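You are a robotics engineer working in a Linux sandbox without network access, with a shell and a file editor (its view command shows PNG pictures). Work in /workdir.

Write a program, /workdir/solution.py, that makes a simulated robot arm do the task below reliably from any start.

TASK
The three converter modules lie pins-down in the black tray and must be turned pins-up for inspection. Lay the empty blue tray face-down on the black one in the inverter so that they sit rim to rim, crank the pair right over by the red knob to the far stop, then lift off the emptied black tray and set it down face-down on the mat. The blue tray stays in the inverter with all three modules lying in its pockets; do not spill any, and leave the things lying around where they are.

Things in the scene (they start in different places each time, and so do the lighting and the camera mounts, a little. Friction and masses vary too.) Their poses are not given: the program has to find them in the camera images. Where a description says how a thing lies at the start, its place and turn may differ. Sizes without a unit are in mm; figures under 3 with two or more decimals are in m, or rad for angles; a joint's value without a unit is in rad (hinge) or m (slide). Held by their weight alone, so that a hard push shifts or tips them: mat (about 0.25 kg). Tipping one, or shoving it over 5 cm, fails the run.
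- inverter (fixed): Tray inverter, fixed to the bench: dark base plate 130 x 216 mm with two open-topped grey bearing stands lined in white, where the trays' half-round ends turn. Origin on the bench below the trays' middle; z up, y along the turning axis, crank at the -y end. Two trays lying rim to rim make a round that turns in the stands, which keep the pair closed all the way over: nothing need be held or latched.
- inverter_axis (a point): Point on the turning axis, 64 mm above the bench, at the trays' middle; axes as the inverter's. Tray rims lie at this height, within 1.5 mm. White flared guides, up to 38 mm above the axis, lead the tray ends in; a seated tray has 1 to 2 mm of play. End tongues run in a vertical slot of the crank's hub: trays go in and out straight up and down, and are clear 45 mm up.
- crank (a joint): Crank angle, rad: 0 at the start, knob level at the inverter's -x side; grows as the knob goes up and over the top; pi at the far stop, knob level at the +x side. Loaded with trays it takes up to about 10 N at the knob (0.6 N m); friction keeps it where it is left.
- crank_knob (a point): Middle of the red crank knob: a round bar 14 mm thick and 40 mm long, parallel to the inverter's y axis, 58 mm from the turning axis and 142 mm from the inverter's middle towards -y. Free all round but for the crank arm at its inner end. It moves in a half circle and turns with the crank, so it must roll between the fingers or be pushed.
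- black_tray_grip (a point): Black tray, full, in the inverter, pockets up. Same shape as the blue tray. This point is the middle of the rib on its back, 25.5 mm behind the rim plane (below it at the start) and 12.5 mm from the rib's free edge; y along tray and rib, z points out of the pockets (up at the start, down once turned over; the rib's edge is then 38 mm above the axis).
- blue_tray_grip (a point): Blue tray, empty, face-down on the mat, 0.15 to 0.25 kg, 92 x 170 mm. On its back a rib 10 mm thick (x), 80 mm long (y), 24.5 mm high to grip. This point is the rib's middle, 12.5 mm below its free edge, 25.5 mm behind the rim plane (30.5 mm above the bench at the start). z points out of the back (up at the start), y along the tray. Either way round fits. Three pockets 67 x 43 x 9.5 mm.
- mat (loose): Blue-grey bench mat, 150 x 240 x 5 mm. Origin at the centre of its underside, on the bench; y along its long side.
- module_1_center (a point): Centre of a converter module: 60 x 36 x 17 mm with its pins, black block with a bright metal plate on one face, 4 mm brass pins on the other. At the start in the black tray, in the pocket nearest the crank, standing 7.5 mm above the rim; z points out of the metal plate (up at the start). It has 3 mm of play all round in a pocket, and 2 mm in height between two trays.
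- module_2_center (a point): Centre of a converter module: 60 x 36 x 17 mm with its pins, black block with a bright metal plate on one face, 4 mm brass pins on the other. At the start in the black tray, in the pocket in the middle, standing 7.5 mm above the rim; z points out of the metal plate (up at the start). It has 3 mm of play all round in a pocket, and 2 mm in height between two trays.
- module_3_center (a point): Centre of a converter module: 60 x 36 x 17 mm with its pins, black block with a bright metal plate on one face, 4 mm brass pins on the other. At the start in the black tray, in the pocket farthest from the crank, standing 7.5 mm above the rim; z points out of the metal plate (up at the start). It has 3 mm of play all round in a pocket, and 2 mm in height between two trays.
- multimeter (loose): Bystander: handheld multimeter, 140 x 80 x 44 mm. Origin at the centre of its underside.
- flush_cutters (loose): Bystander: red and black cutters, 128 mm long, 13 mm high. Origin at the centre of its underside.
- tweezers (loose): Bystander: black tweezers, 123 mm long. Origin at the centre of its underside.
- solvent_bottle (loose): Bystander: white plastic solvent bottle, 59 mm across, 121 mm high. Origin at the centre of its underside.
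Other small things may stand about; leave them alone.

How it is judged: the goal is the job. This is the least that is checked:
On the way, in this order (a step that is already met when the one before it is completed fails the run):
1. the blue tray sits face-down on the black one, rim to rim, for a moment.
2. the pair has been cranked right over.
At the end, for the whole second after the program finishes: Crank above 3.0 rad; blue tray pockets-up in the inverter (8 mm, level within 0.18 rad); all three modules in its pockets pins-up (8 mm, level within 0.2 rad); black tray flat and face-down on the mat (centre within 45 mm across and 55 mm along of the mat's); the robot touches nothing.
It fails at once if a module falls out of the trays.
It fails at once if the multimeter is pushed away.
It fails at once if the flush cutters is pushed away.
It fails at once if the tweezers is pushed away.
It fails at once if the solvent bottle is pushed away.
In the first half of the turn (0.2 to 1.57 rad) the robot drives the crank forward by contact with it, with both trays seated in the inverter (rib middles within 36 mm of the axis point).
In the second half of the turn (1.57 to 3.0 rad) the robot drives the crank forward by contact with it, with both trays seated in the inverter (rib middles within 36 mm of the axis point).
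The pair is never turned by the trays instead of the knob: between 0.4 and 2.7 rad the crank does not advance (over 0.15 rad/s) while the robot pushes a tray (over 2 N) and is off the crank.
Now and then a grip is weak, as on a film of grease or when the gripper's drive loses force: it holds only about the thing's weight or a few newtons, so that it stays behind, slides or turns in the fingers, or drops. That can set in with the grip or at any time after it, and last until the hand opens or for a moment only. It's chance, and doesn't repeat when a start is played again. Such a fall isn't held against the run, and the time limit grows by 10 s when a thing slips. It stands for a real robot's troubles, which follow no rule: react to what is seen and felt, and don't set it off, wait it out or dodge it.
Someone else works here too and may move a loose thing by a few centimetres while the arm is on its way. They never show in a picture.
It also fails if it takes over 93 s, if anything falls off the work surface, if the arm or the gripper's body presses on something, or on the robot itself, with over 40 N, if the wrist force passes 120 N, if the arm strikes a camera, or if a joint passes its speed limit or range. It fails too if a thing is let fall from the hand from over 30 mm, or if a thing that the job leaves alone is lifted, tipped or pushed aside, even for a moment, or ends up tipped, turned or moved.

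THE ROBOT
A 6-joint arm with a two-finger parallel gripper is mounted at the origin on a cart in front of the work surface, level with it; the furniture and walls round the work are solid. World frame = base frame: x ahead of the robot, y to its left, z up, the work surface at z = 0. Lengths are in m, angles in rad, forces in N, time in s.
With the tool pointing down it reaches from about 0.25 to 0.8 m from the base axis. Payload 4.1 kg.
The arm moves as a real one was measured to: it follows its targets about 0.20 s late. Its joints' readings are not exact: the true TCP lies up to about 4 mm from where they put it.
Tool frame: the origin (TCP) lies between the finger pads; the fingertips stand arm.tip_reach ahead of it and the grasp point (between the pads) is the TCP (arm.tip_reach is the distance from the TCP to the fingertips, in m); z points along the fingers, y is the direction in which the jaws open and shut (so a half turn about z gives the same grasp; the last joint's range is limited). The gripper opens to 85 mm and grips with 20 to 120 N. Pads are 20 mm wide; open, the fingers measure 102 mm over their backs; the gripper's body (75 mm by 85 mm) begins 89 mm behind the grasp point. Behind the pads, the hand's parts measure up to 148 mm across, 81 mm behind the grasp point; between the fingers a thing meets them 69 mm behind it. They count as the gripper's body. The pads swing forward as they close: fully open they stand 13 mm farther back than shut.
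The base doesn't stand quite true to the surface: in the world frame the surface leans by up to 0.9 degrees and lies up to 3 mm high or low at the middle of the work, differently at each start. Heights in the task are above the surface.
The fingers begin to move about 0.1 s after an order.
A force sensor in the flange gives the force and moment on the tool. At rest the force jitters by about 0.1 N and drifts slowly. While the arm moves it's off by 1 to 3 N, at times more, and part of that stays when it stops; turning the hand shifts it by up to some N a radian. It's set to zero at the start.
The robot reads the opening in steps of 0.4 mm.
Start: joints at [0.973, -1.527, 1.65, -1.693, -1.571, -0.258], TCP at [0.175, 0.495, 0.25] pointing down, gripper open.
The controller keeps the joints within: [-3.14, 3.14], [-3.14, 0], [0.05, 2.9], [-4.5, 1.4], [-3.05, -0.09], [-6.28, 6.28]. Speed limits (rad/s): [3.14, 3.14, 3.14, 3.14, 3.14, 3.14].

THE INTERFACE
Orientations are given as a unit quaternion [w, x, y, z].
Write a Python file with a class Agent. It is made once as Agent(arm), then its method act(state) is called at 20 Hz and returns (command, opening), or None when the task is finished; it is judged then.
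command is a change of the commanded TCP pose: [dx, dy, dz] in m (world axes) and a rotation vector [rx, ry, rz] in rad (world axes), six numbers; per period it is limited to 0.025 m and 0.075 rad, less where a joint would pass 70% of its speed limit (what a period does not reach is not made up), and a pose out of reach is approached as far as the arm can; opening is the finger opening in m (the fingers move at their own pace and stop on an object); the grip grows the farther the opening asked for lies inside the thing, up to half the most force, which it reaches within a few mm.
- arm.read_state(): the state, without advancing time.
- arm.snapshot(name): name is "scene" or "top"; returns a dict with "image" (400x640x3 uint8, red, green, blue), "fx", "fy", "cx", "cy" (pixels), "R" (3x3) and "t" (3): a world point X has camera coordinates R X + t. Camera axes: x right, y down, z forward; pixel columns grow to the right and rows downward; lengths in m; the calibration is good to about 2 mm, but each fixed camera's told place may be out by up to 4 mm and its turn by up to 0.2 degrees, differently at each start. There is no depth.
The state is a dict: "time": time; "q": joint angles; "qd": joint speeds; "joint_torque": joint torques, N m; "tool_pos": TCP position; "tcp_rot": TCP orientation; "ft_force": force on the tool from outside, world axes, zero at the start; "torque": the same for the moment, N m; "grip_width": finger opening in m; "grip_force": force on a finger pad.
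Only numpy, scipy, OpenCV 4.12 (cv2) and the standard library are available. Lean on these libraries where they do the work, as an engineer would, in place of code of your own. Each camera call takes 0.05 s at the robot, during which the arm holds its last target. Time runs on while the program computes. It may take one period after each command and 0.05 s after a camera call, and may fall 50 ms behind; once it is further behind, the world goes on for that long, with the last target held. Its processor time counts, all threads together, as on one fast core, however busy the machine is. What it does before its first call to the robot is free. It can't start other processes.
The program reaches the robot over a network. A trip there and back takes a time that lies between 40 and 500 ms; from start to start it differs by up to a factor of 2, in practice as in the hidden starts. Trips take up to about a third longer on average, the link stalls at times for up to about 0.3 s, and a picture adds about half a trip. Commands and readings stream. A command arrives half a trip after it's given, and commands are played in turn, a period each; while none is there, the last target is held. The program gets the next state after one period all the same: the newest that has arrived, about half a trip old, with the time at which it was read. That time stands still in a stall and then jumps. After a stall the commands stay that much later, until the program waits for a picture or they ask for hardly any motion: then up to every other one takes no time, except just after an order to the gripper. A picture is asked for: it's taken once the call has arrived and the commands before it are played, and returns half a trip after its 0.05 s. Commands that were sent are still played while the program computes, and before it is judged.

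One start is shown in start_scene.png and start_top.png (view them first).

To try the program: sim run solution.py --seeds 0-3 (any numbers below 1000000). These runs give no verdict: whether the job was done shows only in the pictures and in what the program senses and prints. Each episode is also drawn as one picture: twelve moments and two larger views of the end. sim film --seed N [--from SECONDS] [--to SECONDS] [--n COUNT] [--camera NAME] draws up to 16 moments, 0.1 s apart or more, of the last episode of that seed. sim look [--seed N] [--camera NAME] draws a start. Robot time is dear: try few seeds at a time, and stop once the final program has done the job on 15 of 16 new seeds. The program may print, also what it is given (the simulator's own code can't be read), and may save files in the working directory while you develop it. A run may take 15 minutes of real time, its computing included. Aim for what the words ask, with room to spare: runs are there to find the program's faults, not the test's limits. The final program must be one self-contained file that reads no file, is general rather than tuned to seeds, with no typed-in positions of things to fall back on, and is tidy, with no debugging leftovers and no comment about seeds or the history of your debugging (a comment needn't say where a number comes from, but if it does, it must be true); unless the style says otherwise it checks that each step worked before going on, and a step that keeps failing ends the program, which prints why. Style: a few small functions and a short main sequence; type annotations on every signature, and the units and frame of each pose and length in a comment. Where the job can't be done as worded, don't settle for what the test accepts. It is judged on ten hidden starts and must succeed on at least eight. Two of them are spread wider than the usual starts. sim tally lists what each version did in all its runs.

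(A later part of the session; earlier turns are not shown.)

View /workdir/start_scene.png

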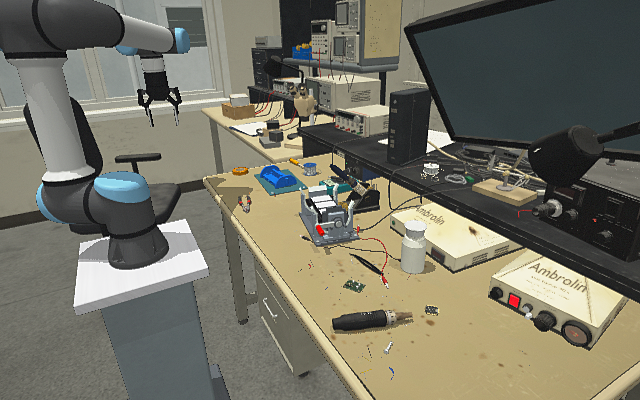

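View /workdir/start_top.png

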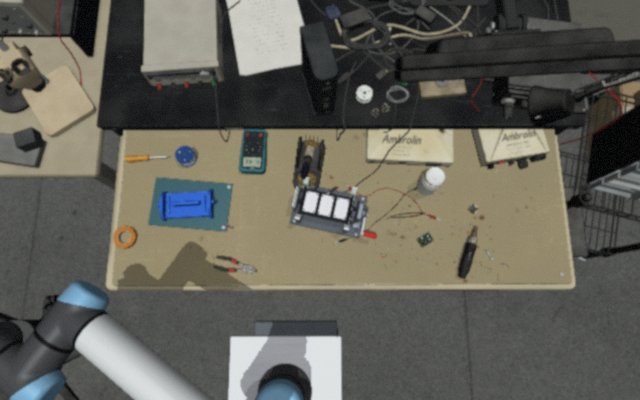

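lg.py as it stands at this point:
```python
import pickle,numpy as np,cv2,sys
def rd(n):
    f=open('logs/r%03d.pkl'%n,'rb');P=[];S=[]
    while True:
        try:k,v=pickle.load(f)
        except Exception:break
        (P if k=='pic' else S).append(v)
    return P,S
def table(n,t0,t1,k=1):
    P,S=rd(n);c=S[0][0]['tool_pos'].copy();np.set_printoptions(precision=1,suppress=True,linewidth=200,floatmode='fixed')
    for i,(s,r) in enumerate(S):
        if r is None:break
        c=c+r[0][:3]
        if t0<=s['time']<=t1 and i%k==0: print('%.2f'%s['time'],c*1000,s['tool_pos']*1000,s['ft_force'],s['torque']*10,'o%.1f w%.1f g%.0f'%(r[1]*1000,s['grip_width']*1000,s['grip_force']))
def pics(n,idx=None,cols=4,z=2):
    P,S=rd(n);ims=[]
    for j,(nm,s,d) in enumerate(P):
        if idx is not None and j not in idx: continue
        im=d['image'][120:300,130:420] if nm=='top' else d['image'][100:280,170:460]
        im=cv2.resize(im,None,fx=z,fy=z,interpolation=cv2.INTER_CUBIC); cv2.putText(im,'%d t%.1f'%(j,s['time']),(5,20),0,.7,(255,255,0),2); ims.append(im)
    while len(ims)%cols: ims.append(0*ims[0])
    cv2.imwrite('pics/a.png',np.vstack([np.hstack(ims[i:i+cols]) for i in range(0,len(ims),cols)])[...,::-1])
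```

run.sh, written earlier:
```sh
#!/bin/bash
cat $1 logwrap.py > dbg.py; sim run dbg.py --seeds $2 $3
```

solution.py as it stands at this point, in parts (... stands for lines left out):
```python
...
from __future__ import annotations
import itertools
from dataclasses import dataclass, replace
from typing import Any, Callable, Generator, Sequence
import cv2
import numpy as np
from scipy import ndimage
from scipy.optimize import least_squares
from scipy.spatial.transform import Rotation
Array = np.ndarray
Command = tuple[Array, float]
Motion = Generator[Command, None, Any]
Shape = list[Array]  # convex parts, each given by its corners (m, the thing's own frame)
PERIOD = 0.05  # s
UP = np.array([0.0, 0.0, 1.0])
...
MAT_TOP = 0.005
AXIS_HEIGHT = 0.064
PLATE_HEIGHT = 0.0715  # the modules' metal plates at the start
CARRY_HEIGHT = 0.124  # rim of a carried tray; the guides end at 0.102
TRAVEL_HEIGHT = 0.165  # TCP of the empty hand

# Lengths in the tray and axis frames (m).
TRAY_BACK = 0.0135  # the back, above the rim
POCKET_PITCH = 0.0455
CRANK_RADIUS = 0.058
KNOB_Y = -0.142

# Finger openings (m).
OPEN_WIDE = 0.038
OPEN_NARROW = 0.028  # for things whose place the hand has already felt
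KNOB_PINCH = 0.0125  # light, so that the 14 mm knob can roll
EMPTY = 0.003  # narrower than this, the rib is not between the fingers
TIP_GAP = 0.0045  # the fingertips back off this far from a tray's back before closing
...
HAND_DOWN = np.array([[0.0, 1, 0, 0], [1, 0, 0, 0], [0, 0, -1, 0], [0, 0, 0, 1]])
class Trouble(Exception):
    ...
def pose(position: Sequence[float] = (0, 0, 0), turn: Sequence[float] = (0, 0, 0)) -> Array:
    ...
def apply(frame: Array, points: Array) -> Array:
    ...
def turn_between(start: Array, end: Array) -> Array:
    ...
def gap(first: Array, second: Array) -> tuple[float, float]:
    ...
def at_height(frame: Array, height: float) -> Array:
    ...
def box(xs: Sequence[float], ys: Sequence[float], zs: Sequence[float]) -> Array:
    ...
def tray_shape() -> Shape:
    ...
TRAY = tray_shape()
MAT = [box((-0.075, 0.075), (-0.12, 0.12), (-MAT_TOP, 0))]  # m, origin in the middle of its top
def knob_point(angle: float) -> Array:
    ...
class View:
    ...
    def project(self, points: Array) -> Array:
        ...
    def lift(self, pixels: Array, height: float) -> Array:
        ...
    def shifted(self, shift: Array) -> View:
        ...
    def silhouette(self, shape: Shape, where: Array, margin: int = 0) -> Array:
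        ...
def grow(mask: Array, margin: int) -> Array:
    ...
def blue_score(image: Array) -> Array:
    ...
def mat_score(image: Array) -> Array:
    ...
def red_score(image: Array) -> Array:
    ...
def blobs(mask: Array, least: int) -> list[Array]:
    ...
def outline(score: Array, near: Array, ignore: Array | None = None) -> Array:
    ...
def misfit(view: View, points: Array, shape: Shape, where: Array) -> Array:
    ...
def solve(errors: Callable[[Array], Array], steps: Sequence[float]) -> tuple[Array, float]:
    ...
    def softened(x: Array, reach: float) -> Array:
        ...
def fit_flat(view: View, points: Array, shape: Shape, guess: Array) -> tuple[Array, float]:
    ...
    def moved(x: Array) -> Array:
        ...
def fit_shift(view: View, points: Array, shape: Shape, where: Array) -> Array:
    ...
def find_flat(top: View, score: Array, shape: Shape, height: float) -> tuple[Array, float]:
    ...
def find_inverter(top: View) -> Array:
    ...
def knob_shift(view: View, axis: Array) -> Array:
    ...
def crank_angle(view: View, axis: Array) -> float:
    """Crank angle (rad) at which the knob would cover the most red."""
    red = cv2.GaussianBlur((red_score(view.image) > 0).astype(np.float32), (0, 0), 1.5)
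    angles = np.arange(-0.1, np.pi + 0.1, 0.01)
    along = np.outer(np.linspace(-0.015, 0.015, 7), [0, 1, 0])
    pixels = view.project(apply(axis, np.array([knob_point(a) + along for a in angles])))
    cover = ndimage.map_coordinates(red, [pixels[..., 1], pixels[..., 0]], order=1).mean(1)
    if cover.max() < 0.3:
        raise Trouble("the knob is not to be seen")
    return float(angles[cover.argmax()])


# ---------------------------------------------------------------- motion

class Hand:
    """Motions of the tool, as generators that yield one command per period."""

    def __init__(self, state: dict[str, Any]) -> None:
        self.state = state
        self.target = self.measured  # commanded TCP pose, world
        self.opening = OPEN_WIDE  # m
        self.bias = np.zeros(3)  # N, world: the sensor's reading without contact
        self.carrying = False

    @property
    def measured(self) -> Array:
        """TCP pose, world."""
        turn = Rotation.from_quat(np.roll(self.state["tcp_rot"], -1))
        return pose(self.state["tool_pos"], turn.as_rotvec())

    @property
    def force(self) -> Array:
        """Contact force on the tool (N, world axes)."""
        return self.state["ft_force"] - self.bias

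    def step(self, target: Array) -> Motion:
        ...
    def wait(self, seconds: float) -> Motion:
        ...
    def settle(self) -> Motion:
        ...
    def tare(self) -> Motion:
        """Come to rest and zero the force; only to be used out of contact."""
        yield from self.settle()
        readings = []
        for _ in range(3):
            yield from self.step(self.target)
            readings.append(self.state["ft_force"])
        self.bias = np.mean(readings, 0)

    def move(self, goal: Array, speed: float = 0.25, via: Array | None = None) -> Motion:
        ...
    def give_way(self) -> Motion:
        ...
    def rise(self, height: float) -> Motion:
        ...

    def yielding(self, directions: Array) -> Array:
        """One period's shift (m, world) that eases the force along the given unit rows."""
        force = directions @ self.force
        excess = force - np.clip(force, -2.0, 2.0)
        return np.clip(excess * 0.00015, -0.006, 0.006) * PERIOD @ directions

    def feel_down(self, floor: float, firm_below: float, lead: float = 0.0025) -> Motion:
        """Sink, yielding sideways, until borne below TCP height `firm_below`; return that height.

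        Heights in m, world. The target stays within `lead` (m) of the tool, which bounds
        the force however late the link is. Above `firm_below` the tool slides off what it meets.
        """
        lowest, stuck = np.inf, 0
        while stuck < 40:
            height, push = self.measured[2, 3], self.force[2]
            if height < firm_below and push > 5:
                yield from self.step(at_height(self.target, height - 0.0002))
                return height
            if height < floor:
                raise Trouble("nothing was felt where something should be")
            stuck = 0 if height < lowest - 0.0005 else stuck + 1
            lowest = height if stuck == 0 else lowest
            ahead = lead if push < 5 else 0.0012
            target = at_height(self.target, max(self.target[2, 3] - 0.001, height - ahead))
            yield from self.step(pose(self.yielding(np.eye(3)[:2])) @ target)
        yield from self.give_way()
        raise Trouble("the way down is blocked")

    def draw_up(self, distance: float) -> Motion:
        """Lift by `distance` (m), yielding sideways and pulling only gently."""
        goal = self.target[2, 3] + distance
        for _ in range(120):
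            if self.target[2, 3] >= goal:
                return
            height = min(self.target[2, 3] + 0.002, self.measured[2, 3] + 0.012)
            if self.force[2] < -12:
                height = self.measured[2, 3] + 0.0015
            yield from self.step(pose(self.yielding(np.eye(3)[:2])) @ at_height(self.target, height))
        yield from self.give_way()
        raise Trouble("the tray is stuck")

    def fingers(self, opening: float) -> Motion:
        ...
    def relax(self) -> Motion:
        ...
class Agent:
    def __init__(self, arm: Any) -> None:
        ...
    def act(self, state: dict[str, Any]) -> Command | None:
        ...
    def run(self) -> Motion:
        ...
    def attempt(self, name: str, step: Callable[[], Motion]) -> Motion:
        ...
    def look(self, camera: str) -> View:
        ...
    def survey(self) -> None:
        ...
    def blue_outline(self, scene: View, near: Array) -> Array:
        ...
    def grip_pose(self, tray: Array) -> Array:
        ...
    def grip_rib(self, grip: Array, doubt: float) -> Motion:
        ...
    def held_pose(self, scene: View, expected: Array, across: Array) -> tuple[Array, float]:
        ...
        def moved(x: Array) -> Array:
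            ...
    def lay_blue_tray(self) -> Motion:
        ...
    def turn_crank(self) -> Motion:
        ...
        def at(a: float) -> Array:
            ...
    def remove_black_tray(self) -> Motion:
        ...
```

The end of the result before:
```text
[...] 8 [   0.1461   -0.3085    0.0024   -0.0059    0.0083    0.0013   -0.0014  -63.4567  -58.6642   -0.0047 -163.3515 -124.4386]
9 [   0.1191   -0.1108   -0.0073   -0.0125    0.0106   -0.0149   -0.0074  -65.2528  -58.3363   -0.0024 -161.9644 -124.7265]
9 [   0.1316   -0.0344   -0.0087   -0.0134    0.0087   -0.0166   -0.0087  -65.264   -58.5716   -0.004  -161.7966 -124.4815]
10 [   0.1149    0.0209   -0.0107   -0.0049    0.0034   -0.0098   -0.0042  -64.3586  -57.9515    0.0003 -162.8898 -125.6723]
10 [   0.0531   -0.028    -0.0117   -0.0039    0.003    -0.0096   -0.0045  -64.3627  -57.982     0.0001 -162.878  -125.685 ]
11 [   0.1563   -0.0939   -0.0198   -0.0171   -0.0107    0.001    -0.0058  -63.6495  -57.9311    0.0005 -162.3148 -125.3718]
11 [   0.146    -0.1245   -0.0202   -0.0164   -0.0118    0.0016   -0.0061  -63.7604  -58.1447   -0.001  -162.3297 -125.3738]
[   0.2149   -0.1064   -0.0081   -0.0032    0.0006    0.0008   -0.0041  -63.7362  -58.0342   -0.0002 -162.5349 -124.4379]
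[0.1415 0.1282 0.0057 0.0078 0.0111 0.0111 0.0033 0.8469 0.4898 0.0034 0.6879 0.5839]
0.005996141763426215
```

```bash
cd /workdir; python3 - <<'E'
s=open('solution.py').read()
s=s.replace("KNOB_Y = -0.142","KNOB_Y = -0.1435  # middle of the part that shows red")
s=s.replace('''        self.bias = np.zeros(3)  # N, world: the sensor's reading without contact
''','''        self.bias = np.zeros(4)  # what `load` reads without contact
''')
s=s.replace('''    @property
    def force(self) -> Array:
        """Contact force on the tool (N, world axes)."""
        return self.state["ft_force"] - self.bias
''','''    @property
    def load(self) -> Array:
        """Sensor reading: force (N, world axes) and moment about the vertical (N m)."""
        return np.r_[self.state["ft_force"], self.state["torque"][2]]

    @property
    def force(self) -> Array:
        """Contact force on the tool (N, world axes)."""
        return (self.load - self.bias)[:3]
''')
s=s.replace('readings.append(self.state["ft_force"])','readings.append(self.load)')
s=s.replace('''    def feel_down(''','''    def eased(self, height: float) -> Array:
        """The target at a new height (m, world), shifted and yawed to centre a tray in its play."""
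        load = (self.load - self.bias)[[0, 1, 3]]  # N, N, N m
        slack = np.array([1.0, 1.0, 0.05])
        rate = np.clip((load - np.clip(load, -slack, slack)) * [0.0003, 0.0003, 0.08],
                       [-0.003, -0.003, -0.02], [0.003, 0.003, 0.02])  # m/s, m/s, rad/s
        target = pose(turn=UP * rate[2] * PERIOD) @ self.target
        target[:3, 3] = [*(self.target[:2, 3] + rate[:2] * PERIOD), height]
        return target

    def feel_down(''')
s=s.replace('''            ahead = lead if push < 5 else 0.0012
            target = at_height(self.target, max(self.target[2, 3] - 0.001, height - ahead))
            yield from self.step(pose(self.yielding(np.eye(3)[:2])) @ target)
''','''            ahead = lead if push < 5 else 0.0015
            yield from self.step(self.eased(max(self.target[2, 3] - 0.001, height - ahead)))
''')
s=s.replace("pose(self.yielding(np.eye(3)[:2])) @ at_height(self.target, height)","self.eased(height)")
open('solution.py','w').write(s)
E
./run.sh solution.py 0;  python3 -c "
from lg import *
pics(3,z=1.7);table(3,13.5,34,3)"
```

View /workdir/pics/a.png

```text
seed 0: ran (52.68 s, 0.05 s of it while the program computed)
  peaks (forces smoothed over 0.04 s; joint_speed as a share of its limit): {'wrist_N': 67.06, 'joint_speed': 0.33}
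  printed:
    LOG logs/r003.pkl
    axis [ 0.50592247 -0.11104293  0.064     ] [ 0.          0.         -0.21011568] [-0.76498835 -1.51280579]
    tray [0.55273632 0.28346069 0.005     ] [0.         0.         0.28871378] 0.9857142857142858 [-0.92578483 -2.21597887]
    recheck [-0.00011472  0.00044669  0.        ] (0.0004611843437093738, 0.013178023602511663) 0.9552238805970149
    touch 0.0013781171779911894 0.005984 [ 0.59749091  0.21775661 -0.38397068]
    gripped [0.00786169 0.00206362 0.        ] (0.008128024395311953, 0.0003595201724663951) 0.7972972972972973
    held [0.00959405 0.00153034 0.0035365 ] 0.7911392405063291 158
    held [0.00916734 0.00308055 0.00290794] 0.6978021978021978 182
    seated -0.00557013350187778 [ 0.00140649  0.00207031 -0.05377013] [-5.79600676  4.29413834 20.53266162]
    held [ 0.00118741 -0.0021804   0.01279076] 0.7111111111111111 180
    angle -5.551115123125783e-17
    crank 24.5917 [0.00045384 0.         0.        ]
    cranked 33.5417 3.3889355439039424 [ 1.86816989e-04 -9.49896355e-05  4.89827457e-03] [-1.03753129  4.06809505 20.1806155 ]
    angle 3.149999999999998
    mat [0.5464392 0.2760194 0.005    ] 0.8793103448275862
    touch -0.0031621427091717003 0.0056099999999999995 [ 0.10289934  0.34087259 -1.58240541]
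    down 0.004493644563969314
    Done.
seed 0 drawn, picture: /workdir/pics/film_16_0.png
1 run
13.62 [ 497.1 -113.7  133.6] [ 497.0 -113.7  137.1] [-1.8  0.0 -1.9] [0.2 0.7 0.0] o0.0 w6.0 g62
13.78 [ 497.1 -113.7  132.0] [ 497.0 -113.6  135.5] [-1.5  1.3 -0.0] [ 2.8  0.9 -0.3] o0.0 w6.0 g62
13.93 [ 497.1 -113.6  132.8] [ 497.3 -113.5  134.3] [-1.3  5.0  5.9] [11.3  1.3 -0.7] o0.0 w6.0 g63
14.07 [ 497.1 -113.3  131.7] [ 497.5 -113.2  133.2] [-1.0  8.8  9.8] [18.7  1.0 -1.0] o0.0 w6.0 g63
14.22 [ 497.1 -113.0  131.7] [ 497.6 -113.1  133.2] [-1.1  8.9  9.7] [18.2  0.9 -0.9] o0.0 w6.0 g63
14.38 [ 497.1 -112.6  131.3] [ 497.7 -112.8  132.8] [-0.7  8.9 11.1] [18.6 -0.7 -0.6] o0.0 w6.0 g64
14.53 [ 497.1 -112.3  131.0] [ 497.8 -112.6  132.5] [-0.4  8.5 11.0] [17.8 -1.7 -0.4] o0.0 w6.0 g64
14.68 [ 497.1 -112.1  129.8] [ 497.6 -112.4  132.1] [-1.2  2.8 -1.8] [ 8.6 -0.5  0.1] o0.0 w6.0 g62
14.82 [ 497.1 -112.1  127.5] [ 497.0 -112.2  131.0] [-1.3  1.2 -1.6] [ 2.9 -0.1 -0.0] o0.0 w6.0 g62
14.97 [ 497.1 -112.1  126.4] [ 497.0 -112.1  129.9] [-1.6  0.4 -1.8] [0.2 0.6 0.1] o0.0 w6.0 g62
15.12 [ 497.1 -112.1  124.6] [ 497.0 -112.0  128.1] [-1.9  0.3 -1.6] [0.3 0.8 0.1] o0.0 w6.0 g62
15.28 [ 497.1 -112.1  123.2] [ 497.0 -112.0  126.7] [-1.4 -0.0 -1.7] [0.2 0.6 0.1] o0.0 w6.0 g62
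15.43 [ 497.1 -112.1  121.5] [ 497.0 -112.0  125.0] [-1.3  0.0 -1.5] [0.2 0.7 0.0] o0.0 w6.0 g62
15.57 [ 497.1 -112.1  120.0] [ 497.0 -112.0  123.5] [-1.7 -0.2 -1.3] [0.2 0.6 0.1] o0.0 w6.0 g62
15.72 [ 497.1 -112.1  118.4] [ 497.1 -112.0  121.9] [-0.9  1.4  0.2] [ 2.8  0.1 -0.2] o0.0 w6.0 g62
15.88 [ 497.1 -112.0  119.3] [ 497.4 -111.9  120.8] [-1.6  4.6  9.1] [ 9.5  2.8 -0.9] o0.0 w6.0 g63
16.02 [ 497.1 -111.7  118.7] [ 497.7 -111.9  120.2] [-3.0  6.5 18.3] [14.1 10.0 -0.7] o0.0 w6.0 g64
16.18 [ 497.1 -111.5  118.7] [ 497.7 -111.9  120.2] [-2.8  5.6 16.4] [10.9  8.1 -0.4] o0.0 w6.0 g64
16.32 [ 497.1 -111.5  116.6] [ 497.6 -111.9  119.4] [ 2.8 -0.9  1.8] [ -1.2 -13.0   1.3] o0.0 w6.0 g63
16.48 [ 497.2 -111.5  117.7] [ 497.7 -111.8  119.2] [ 2.5 -0.9  3.8] [ -2.1 -11.1   1.2] o0.0 w6.0 g63
16.62 [ 497.4 -111.5  116.5] [ 497.9 -111.8  118.0] [ 2.7 -2.1  7.7] [ -1.1 -10.7   1.0] o0.0 w6.0 g63
16.77 [ 497.5 -111.6  116.3] [ 498.0 -111.8  117.8] [ 2.2 -1.9  6.8] [-0.3 -9.5  0.7] o0.0 w6.0 g63
16.93 [ 497.6 -111.6  116.0] [ 498.1 -111.8  117.5] [ 1.7 -2.0  8.8] [ 0.7 -6.4  0.5] o0.0 w6.0 g63
17.07 [ 497.7 -111.6  113.3] [ 498.1 -111.8  116.8] [ 4.7 -0.7 -1.0] [ -4.5 -19.5  -1.2] o0.0 w6.0 g62
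17.23 [ 497.9 -111.6  112.6] [ 498.1 -111.8  116.1] [ 4.3 -1.2 -0.8] [ -3.7 -17.3  -1.0] o0.0 w6.0 g62
17.38 [ 498.1 -111.7  110.9] [ 498.2 -111.8  114.4] [ 3.9 -1.2 -1.3] [ -3.5 -15.8  -1.0] o0.0 w6.0 g62
17.52 [ 498.2 -111.7  109.6] [ 498.3 -111.7  113.1] [ 2.5 -0.2 -1.3] [ -1.1 -12.8  -0.6] o0.0 w6.0 g62
17.68 [ 498.3 -111.7  108.1] [ 498.4 -111.6  111.6] [ 1.7  0.6 -1.5] [  1.7 -10.5  -0.6] o0.0 w6.0 g62
17.82 [ 498.4 -111.7  106.7] [ 498.4 -111.6  110.2] [ 1.5  0.9 -1.2] [ 2.1 -8.2 -0.6] o0.0 w6.0 g62
17.98 [ 498.4 -111.7  105.1] [ 498.5 -111.6  108.6] [ 0.6  1.3 -0.9] [ 2.2 -6.6 -0.5] o0.0 w6.0 g62
18.12 [ 498.5 -111.7  103.6] [ 498.5 -111.6  107.1] [ 0.6  1.3 -1.1] [ 2.5 -5.6 -0.5] o0.0 w6.0 g62
18.27 [ 498.5 -111.7  102.1] [ 498.5 -111.5  105.6] [ 0.1  1.0 -1.5] [ 2.5 -4.8 -0.4] o0.0 w6.0 g62
18.43 [ 498.5 -111.7  100.6] [ 498.6 -111.5  104.1] [-0.0  1.0 -0.9] [ 2.5 -4.2 -0.4] o0.0 w6.0 g62
18.57 [ 498.5 -111.7   99.1] [ 498.6 -111.5  102.6] [-0.1  1.1 -0.7] [ 2.7 -4.0 -0.4] o0.0 w6.0 g62
18.73 [ 498.5 -111.7   97.6] [ 498.6 -111.5  101.1] [-0.3  1.4 -1.4] [ 3.1 -3.6 -0.4] o0.0 w6.0 g62
18.88 [ 498.5 -111.7   99.6] [ 498.7 -111.6   99.8] [-3.8  3.2 11.0] [ 9.6  7.5 -0.5] o0.0 w6.0 g64
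19.02 [ 498.5 -111.7   99.6] [ 499.2 -111.7   99.5] [-9.7  6.5 32.0] [20.4 26.0 -0.5] o28.0 w6.0 g66
19.18 [ 498.5 -111.7   99.6] [ 499.1 -111.6   99.5] [-1.3  0.5  0.5] [0.0 0.2 0.0] o28.0 w10.5 g0
19.32 [ 498.5 -111.7   99.6] [ 498.5 -111.7   99.4] [-1.4  0.6 -0.3] [0.2 0.6 0.0] o28.0 w28.0 g0
19.48 [ 498.5 -111.7  104.5] [ 498.5 -111.7   99.5] [-1.5  0.3 -0.5] [ 0.1  0.6 -0.0] o28.0 w28.0 g0
19.62 [ 498.5 -111.7  124.2] [ 498.5 -111.6   99.7] [-1.2  0.5 -0.5] [0.2 0.5 0.1] o28.0 w28.0 g0
19.77 [ 498.5 -111.7  148.0] [ 498.4 -111.6  104.0] [-1.7  0.2 -1.0] [0.1 0.6 0.0] o28.0 w28.0 g0
19.93 [ 498.5 -111.7  163.7] [ 498.6 -111.7  119.2] [-1.6 -0.0 -0.5] [ 0.1  0.6 -0.0] o28.0 w28.0 g0
20.07 [ 498.5 -111.7  165.0] [ 498.8 -111.8  140.2] [-1.1  0.5 -0.7] [0.3 0.6 0.0] o28.0 w28.0 g0
20.23 [ 498.5 -111.7  165.0] [ 498.9 -111.8  156.9] [-2.1  0.3  0.0] [-0.0  0.6  0.1] o28.0 w28.0 g0
20.38 [ 498.5 -111.7  165.0] [ 498.7 -111.7  163.1] [-1.4 -0.2 -0.3] [0.0 0.5 0.1] o28.0 w28.0 g0
20.94 [ 495.5 -116.2  165.0] [ 498.5 -111.7  165.0] [-1.1 -0.1 -0.5] [0.1 0.4 0.1] o28.0 w28.0 g0
21.09 [ 482.1 -136.4  165.0] [ 498.4 -111.8  165.0] [-0.7  0.3 -0.5] [0.4 0.2 0.0] o28.0 w28.0 g0
21.24 [ 462.1 -166.4  165.0] [ 495.3 -116.6  165.0] [-0.5  1.0  0.0] [ 1.2 -0.1  0.1] o28.0 w28.0 g0
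21.39 [ 440.6 -198.8  165.0] [ 484.5 -133.2  165.0] [-1.3  1.3 -0.3] [ 1.0 -0.1  0.1] o28.0 w28.0 g0
21.54 [ 422.3 -226.3  165.0] [ 467.2 -159.8  165.1] [-1.9  0.9  0.4] [ 0.7  0.2 -0.0] o28.0 w28.0 g0
21.69 [ 412.0 -241.7  165.0] [ 447.1 -190.4  165.1] [-2.1  0.6  0.4] [0.1 0.8 0.0] o28.0 w28.0 g0
21.84 [ 411.2 -242.8  161.4] [ 428.7 -217.8  165.1] [-0.9  0.3  0.4] [-0.5  1.0  0.0] o28.0 w28.0 g0
21.99 [ 411.2 -242.8  145.3] [ 416.8 -235.1  164.9] [-1.8 -0.4  0.4] [-0.6  1.3  0.0] o28.0 w28.0 g0
22.14 [ 411.2 -242.8  121.3] [ 412.7 -241.1  161.2] [-1.1  0.4  0.6] [0.0 0.7 0.1] o28.0 w28.0 g0
22.29 [ 411.2 -242.8   95.5] [ 411.8 -242.6  148.0] [-1.5  0.2  0.5] [ 0.2  0.7 -0.0] o28.0 w28.0 g0
22.44 [ 411.2 -242.8   73.5] [ 411.6 -243.1  126.9] [-1.7  0.6  0.2] [0.2 0.7 0.0] o28.0 w28.0 g0
22.59 [ 411.2 -242.8   61.2] [ 411.6 -243.2  102.5] [-2.1  0.3  0.8] [0.2 0.6 0.0] o28.0 w28.0 g0
22.74 [ 411.2 -242.8   60.3] [ 411.4 -243.1   80.5] [-1.7  0.2  0.5] [0.2 0.6 0.1] o28.0 w28.0 g0
22.89 [ 411.2 -242.8   60.3] [ 411.2 -242.8   66.5] [-1.1  1.0 -0.2] [0.3 0.5 0.0] o28.0 w28.0 g0
23.04 [ 411.2 -242.8   60.3] [ 411.2 -242.8   61.8] [-1.4  0.0  0.2] [0.1 0.7 0.1] o28.0 w28.0 g0
23.19 [ 411.2 -242.8   60.3] [ 411.2 -242.8   60.6] [-1.7 -0.1  0.4] [0.2 0.7 0.0] o28.0 w28.0 g0
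23.34 [ 411.2 -242.8   60.3] [ 411.2 -242.8   60.4] [-1.4  0.1  0.0] [0.2 0.8 0.1] o12.5 w28.0 g0
23.49 [ 411.2 -242.8   60.3] [ 411.2 -242.8   60.3] [-1.2  0.4  0.2] [0.1 0.7 0.1] o12.5 w28.0 g0
23.64 [ 411.2 -242.8   60.3] [ 411.9 -243.0   60.6] [ 4.7 -1.2 -1.5] [ -3.2 -17.5  -0.3] o12.5 w12.7 g16
23.79 [ 411.3 -242.8   60.3] [ 411.8 -243.0   60.6] [ 4.6 -1.2 -1.4] [ -3.4 -17.9  -0.3] o12.5 w12.7 g17
23.94 [ 411.4 -242.8   60.3] [ 411.8 -243.0   60.6] [ 5.2 -1.0 -1.1] [ -3.4 -17.7  -0.3] o12.5 w12.7 g17
24.09 [ 411.5 -242.8   60.3] [ 411.9 -243.0   60.6] [ 4.4 -0.9 -1.0] [ -2.7 -16.4  -0.5] o12.5 w12.7 g17
24.24 [ 411.6 -242.8   60.3] [ 411.9 -242.9   60.6] [ 3.8 -0.8 -0.5] [ -1.4 -14.4  -0.4] o12.5 w12.7 g17
24.39 [ 411.6 -242.8   60.3] [ 412.0 -242.9   60.6] [ 3.0 -0.4 -0.1] [ -1.4 -12.2  -0.3] o12.5 w12.7 g17
24.54 [ 411.7 -242.8   60.3] [ 412.0 -242.9   60.5] [ 2.4 -0.5 -0.2] [ -1.5 -10.6  -0.4] o12.5 w12.7 g17
24.69 [ 411.8 -242.9   62.1] [ 412.0 -242.9   60.5] [ 1.8 -0.6  0.0] [-1.4 -9.2 -0.3] o12.5 w12.7 g17
24.84 [ 411.9 -242.9   64.2] [ 412.0 -242.9   60.6] [ 2.9 -1.2 -2.8] [ -4.2 -10.8  -0.3] o12.5 w12.7 g16
24.99 [ 412.2 -242.9   66.7] [ 411.9 -242.9   61.8] [ 2.5 -2.5 -5.5] [ -6.0 -10.2  -0.3] o12.5 w12.7 g16
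25.14 [ 412.7 -243.0   69.5] [ 412.0 -242.9   63.6] [ 2.9 -3.0 -7.0] [ -7.5 -10.0  -0.4] o12.5 w12.7 g16
25.29 [ 413.3 -243.2   72.7] [ 412.2 -243.0   65.9] [ 2.2 -2.6 -6.7] [-7.4 -7.6 -0.3] o12.5 w12.7 g16
25.44 [ 414.3 -243.4   76.4] [ 412.5 -243.0   68.5] [ 0.7 -2.4 -7.2] [-7.4 -3.8 -0.2] o12.5 w12.7 g16
25.59 [ 415.7 -243.7   80.5] [ 412.9 -243.2   71.5] [-0.9 -2.4 -6.4] [-7.1  1.3 -0.2] o12.5 w12.7 g16
25.74 [ 417.7 -244.1   85.2] [ 413.7 -243.3   75.0] [-3.3 -1.8 -6.1] [-6.5  7.9 -0.2] o12.5 w12.7 g16
25.89 [ 420.4 -244.7   90.4] [ 414.7 -243.6   78.9] [-6.9 -1.3 -5.4] [-5.1 17.3 -0.1] o12.5 w12.7 g16
26.04 [ 423.7 -245.4   95.4] [ 416.2 -244.0   83.3] [-11.7  -0.9  -2.7] [-2.1 30.6 -0.2] o12.5 w12.7 g16
26.19 [ 427.4 -246.3  100.2] [ 418.2 -244.5   88.2] [-19.1   1.3   0.8] [ 3.3 50.3 -0.1] o12.5 w12.7 g16
26.34 [ 431.5 -247.1  104.7] [ 420.8 -245.1   93.2] [-26.7   3.6   7.9] [11.4 73.7 -0.2] o12.5 w12.7 g17
26.49 [ 435.8 -248.0  108.9] [ 423.9 -245.9   98.2] [-34.8   7.4  17.3] [20.7 98.0 -0.2] o12.5 w12.7 g18
26.64 [ 440.5 -249.0  112.8] [ 427.6 -246.8  103.0] [-41.6  10.5  26.6] [ 30.1 118.3  -0.4] o12.5 w12.7 g21
26.79 [ 445.5 -250.1  116.3] [ 431.6 -247.8  107.7] [-46.1  13.3  37.0] [ 38.4 131.4  -0.7] o12.5 w12.7 g23
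26.92 [ 450.8 -251.1  119.2] [ 435.6 -248.7  111.5] [-46.8  15.4  45.8] [ 44.1 135.3  -0.9] o12.5 w12.7 g24
26.92 [ 456.4 -252.3  121.5] [ 435.6 -248.7  111.5] [-46.8  15.4  45.8] [ 44.1 135.3  -0.9] o12.5 w12.7 g24
27.24 [ 462.3 -253.5  122.6] [ 445.6 -250.9  117.4] [-15.5   0.8  15.0] [ 0.4 42.2 -0.5] o12.5 w12.7 g17
27.39 [ 468.2 -254.8  123.0] [ 448.1 -251.4  118.5] [-14.2  -0.9  10.7] [-3.8 38.2 -0.3] o12.5 w12.7 g16
27.54 [ 474.2 -256.1  122.7] [ 452.9 -252.4  120.7] [-11.7  -1.9   8.8] [-5.7 31.8 -0.1] o12.5 w12.7 g16
27.69 [ 480.0 -257.4  121.6] [ 458.5 -253.6  122.2] [-10.7  -2.6   7.8] [-7.8 29.0 -0.2] o12.5 w12.7 g16
27.84 [ 485.7 -258.7  119.9] [ 464.4 -254.8  122.9] [-9.4 -2.2  5.5] [-6.8 23.3 -0.4] o12.5 w12.7 g16
27.99 [ 491.2 -259.9  117.6] [ 470.3 -256.0  123.0] [-8.7 -2.0  4.8] [-6.4 21.9 -0.4] o12.5 w12.7 g16
28.14 [ 496.4 -261.0  114.7] [ 476.3 -257.2  122.3] [-7.8 -1.2  4.0] [-5.4 20.5 -0.4] o12.5 w12.7 g16
28.29 [ 501.3 -262.1  111.2] [ 482.1 -258.4  120.9] [-7.6 -1.0  4.4] [-4.3 19.0 -0.5] o12.5 w12.7 g16
28.44 [ 505.9 -263.1  107.3] [ 487.7 -259.6  118.9] [-7.8 -1.1  4.4] [-2.8 19.2 -0.4] o12.5 w12.7 g16
28.59 [ 509.6 -263.9  103.3] [ 493.0 -260.7  116.3] [-7.2 -0.7  3.6] [-2.0 18.4 -0.5] o12.5 w12.7 g16
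28.74 [ 512.5 -264.5   99.6] [ 498.1 -261.8  113.2] [-8.2 -0.2  4.2] [-1.5 19.2 -0.4] o12.5 w12.7 g16
28.89 [ 514.7 -265.0   96.2] [ 502.8 -262.8  109.5] [-6.3 -0.6  5.0] [-1.3 16.2 -0.4] o12.5 w12.7 g17
29.04 [ 516.5 -265.3   93.2] [ 507.0 -263.7  105.6] [-7.0 -0.1  3.9] [-0.8 18.0 -0.3] o12.5 w12.7 g17
29.19 [ 517.8 -265.6   90.5] [ 510.3 -264.4  101.8] [-7.3 -0.7  4.1] [-0.8 18.2 -0.4] o12.5 w12.7 g17
29.34 [ 518.8 -265.8   88.2] [ 512.9 -264.9   98.2] [-7.1  0.2  4.6] [-0.5 18.4 -0.5] o12.5 w12.7 g17
29.49 [ 519.6 -266.0   86.2] [ 515.0 -265.3   95.1] [-6.8  0.3  4.3] [-0.7 17.3 -0.5] o12.5 w12.7 g17
29.64 [ 520.2 -266.1   84.4] [ 516.6 -265.7   92.2] [-6.3  0.2  4.1] [-0.4 16.3 -0.4] o12.5 w12.7 g17
29.79 [ 520.7 -266.2   82.8] [ 517.9 -266.0   89.8] [-6.1  0.6  4.6] [-0.3 14.6 -0.5] o12.5 w12.7 g17
29.94 [ 521.1 -266.3   81.5] [ 518.9 -266.2   87.6] [-5.1  0.3  4.9] [-0.6 12.6 -0.4] o12.5 w12.7 g18
30.09 [ 521.4 -266.4   80.3] [ 519.7 -266.3   85.7] [-4.3 -0.3  5.5] [-0.7 10.6 -0.4] o12.5 w12.7 g18
30.15 [ 521.7 -266.5   79.0] [ 520.0 -266.4   85.1] [-4.5 -0.3  5.9] [-0.6 10.0 -0.4] o12.5 w12.7 g18
30.39 [ 522.0 -266.5   77.7] [ 520.9 -266.6   82.7] [-3.1 -0.3  5.6] [-0.8  7.4 -0.5] o12.5 w12.7 g18
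30.54 [ 522.3 -266.6   76.4] [ 521.3 -266.7   81.4] [-2.5 -0.4  6.1] [-1.1  5.7 -0.4] o12.5 w12.7 g18
30.69 [ 522.5 -266.6   75.2] [ 521.7 -266.7   80.2] [-2.1 -0.6  6.0] [-1.3  3.9 -0.5] o12.5 w12.7 g18
30.84 [ 522.7 -266.7   73.9] [ 522.1 -266.8   79.0] [-1.3 -0.3  6.2] [-1.6  2.1 -0.4] o12.5 w12.7 g18
30.99 [ 522.9 -266.7   72.6] [ 522.4 -266.9   77.7] [-0.8 -0.7  6.4] [-1.8  0.2 -0.4] o12.5 w12.7 g18
31.14 [ 523.0 -266.7   71.3] [ 522.8 -267.0   76.5] [-0.0 -0.5  6.2] [-2.2 -1.9 -0.4] o12.5 w12.7 g18
31.29 [ 523.2 -266.8   70.0] [ 523.1 -267.0   75.3] [ 0.7 -0.6  5.6] [-2.5 -4.2 -0.4] o12.5 w12.7 g18
31.44 [ 523.3 -266.8   68.7] [ 523.3 -267.1   74.0] [ 1.6 -1.0  6.2] [-2.8 -6.4 -0.5] o12.5 w12.7 g18
31.59 [ 523.4 -266.8   67.4] [ 523.6 -267.1   72.8] [ 2.3 -0.8  6.0] [-3.2 -8.7 -0.4] o12.5 w12.7 g18
31.74 [ 523.5 -266.8   66.1] [ 523.8 -267.2   71.5] [ 3.1 -1.0  6.0] [ -3.5 -11.3  -0.4] o12.5 w12.7 g18
31.89 [ 523.6 -266.9   64.8] [ 524.0 -267.2   70.3] [ 4.2 -1.1  5.9] [ -4.1 -13.7  -0.6] o12.5 w12.7 g18
32.04 [ 523.7 -266.9   63.5] [ 524.2 -267.3   69.0] [ 5.2 -1.1  5.4] [ -4.4 -15.9  -0.5] o12.5 w12.7 g18
32.19 [ 523.8 -266.9   62.2] [ 524.4 -267.3   67.7] [ 5.4 -1.5  5.7] [ -4.7 -18.0  -0.3] o12.5 w12.7 g19
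32.34 [ 523.9 -266.9   60.9] [ 524.6 -267.3   66.5] [ 6.4 -1.8  5.2] [ -5.1 -20.1  -0.5] o12.5 w12.7 g19
32.49 [ 524.1 -267.0   59.6] [ 524.7 -267.3   65.2] [ 6.8 -1.3  5.2] [ -5.2 -21.1  -0.5] o12.5 w12.7 g19
32.64 [ 524.2 -267.0   58.3] [ 524.8 -267.4   63.9] [ 6.7 -2.1  6.1] [ -5.0 -21.4  -0.5] o12.5 w12.7 g19
32.79 [ 524.4 -267.0   57.0] [ 525.0 -267.4   62.6] [ 6.3 -2.0  6.0] [ -5.0 -21.4  -0.4] o12.5 w12.7 g19
32.94 [ 524.5 -267.1   55.6] [ 525.1 -267.4   61.2] [ 6.1 -1.5  5.2] [ -4.8 -20.6  -0.4] o12.5 w12.7 g19
33.09 [ 524.6 -267.1   54.3] [ 525.2 -267.4   59.9] [ 6.2 -1.3  5.3] [ -4.3 -19.5  -0.5] o12.5 w12.7 g19
33.24 [ 524.7 -267.1   53.0] [ 525.2 -267.4   58.5] [ 5.9 -1.1  5.0] [ -3.7 -17.6  -0.5] o12.5 w12.7 g19
33.39 [ 524.8 -267.1   51.7] [ 525.3 -267.4   57.2] [ 4.6 -0.4  5.3] [ -2.9 -15.2  -0.4] o12.5 w12.7 g19
33.54 [ 525.4 -267.5   56.4] [ 525.4 -267.5   56.4] [-2.7  4.1 20.5] [10.6  4.3 -0.2] o12.5 w12.7 g20
33.69 [ 525.4 -267.5   56.4] [ 525.6 -267.6   55.9] [-10.7   9.6  35.2] [25.0 25.7 -0.2] o28.0 w12.7 g22
33.84 [ 525.4 -267.5   56.4] [ 525.8 -267.7   55.3] [-14.9  11.1  44.0] [30.4 39.2 -0.4] o28.0 w12.7 g23
33.99 [ 525.4 -267.5   56.4] [ 525.6 -267.7   55.5] [-7.2  3.6 15.8] [10.4 17.6 -0.4] o28.0 w13.5 g12
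```

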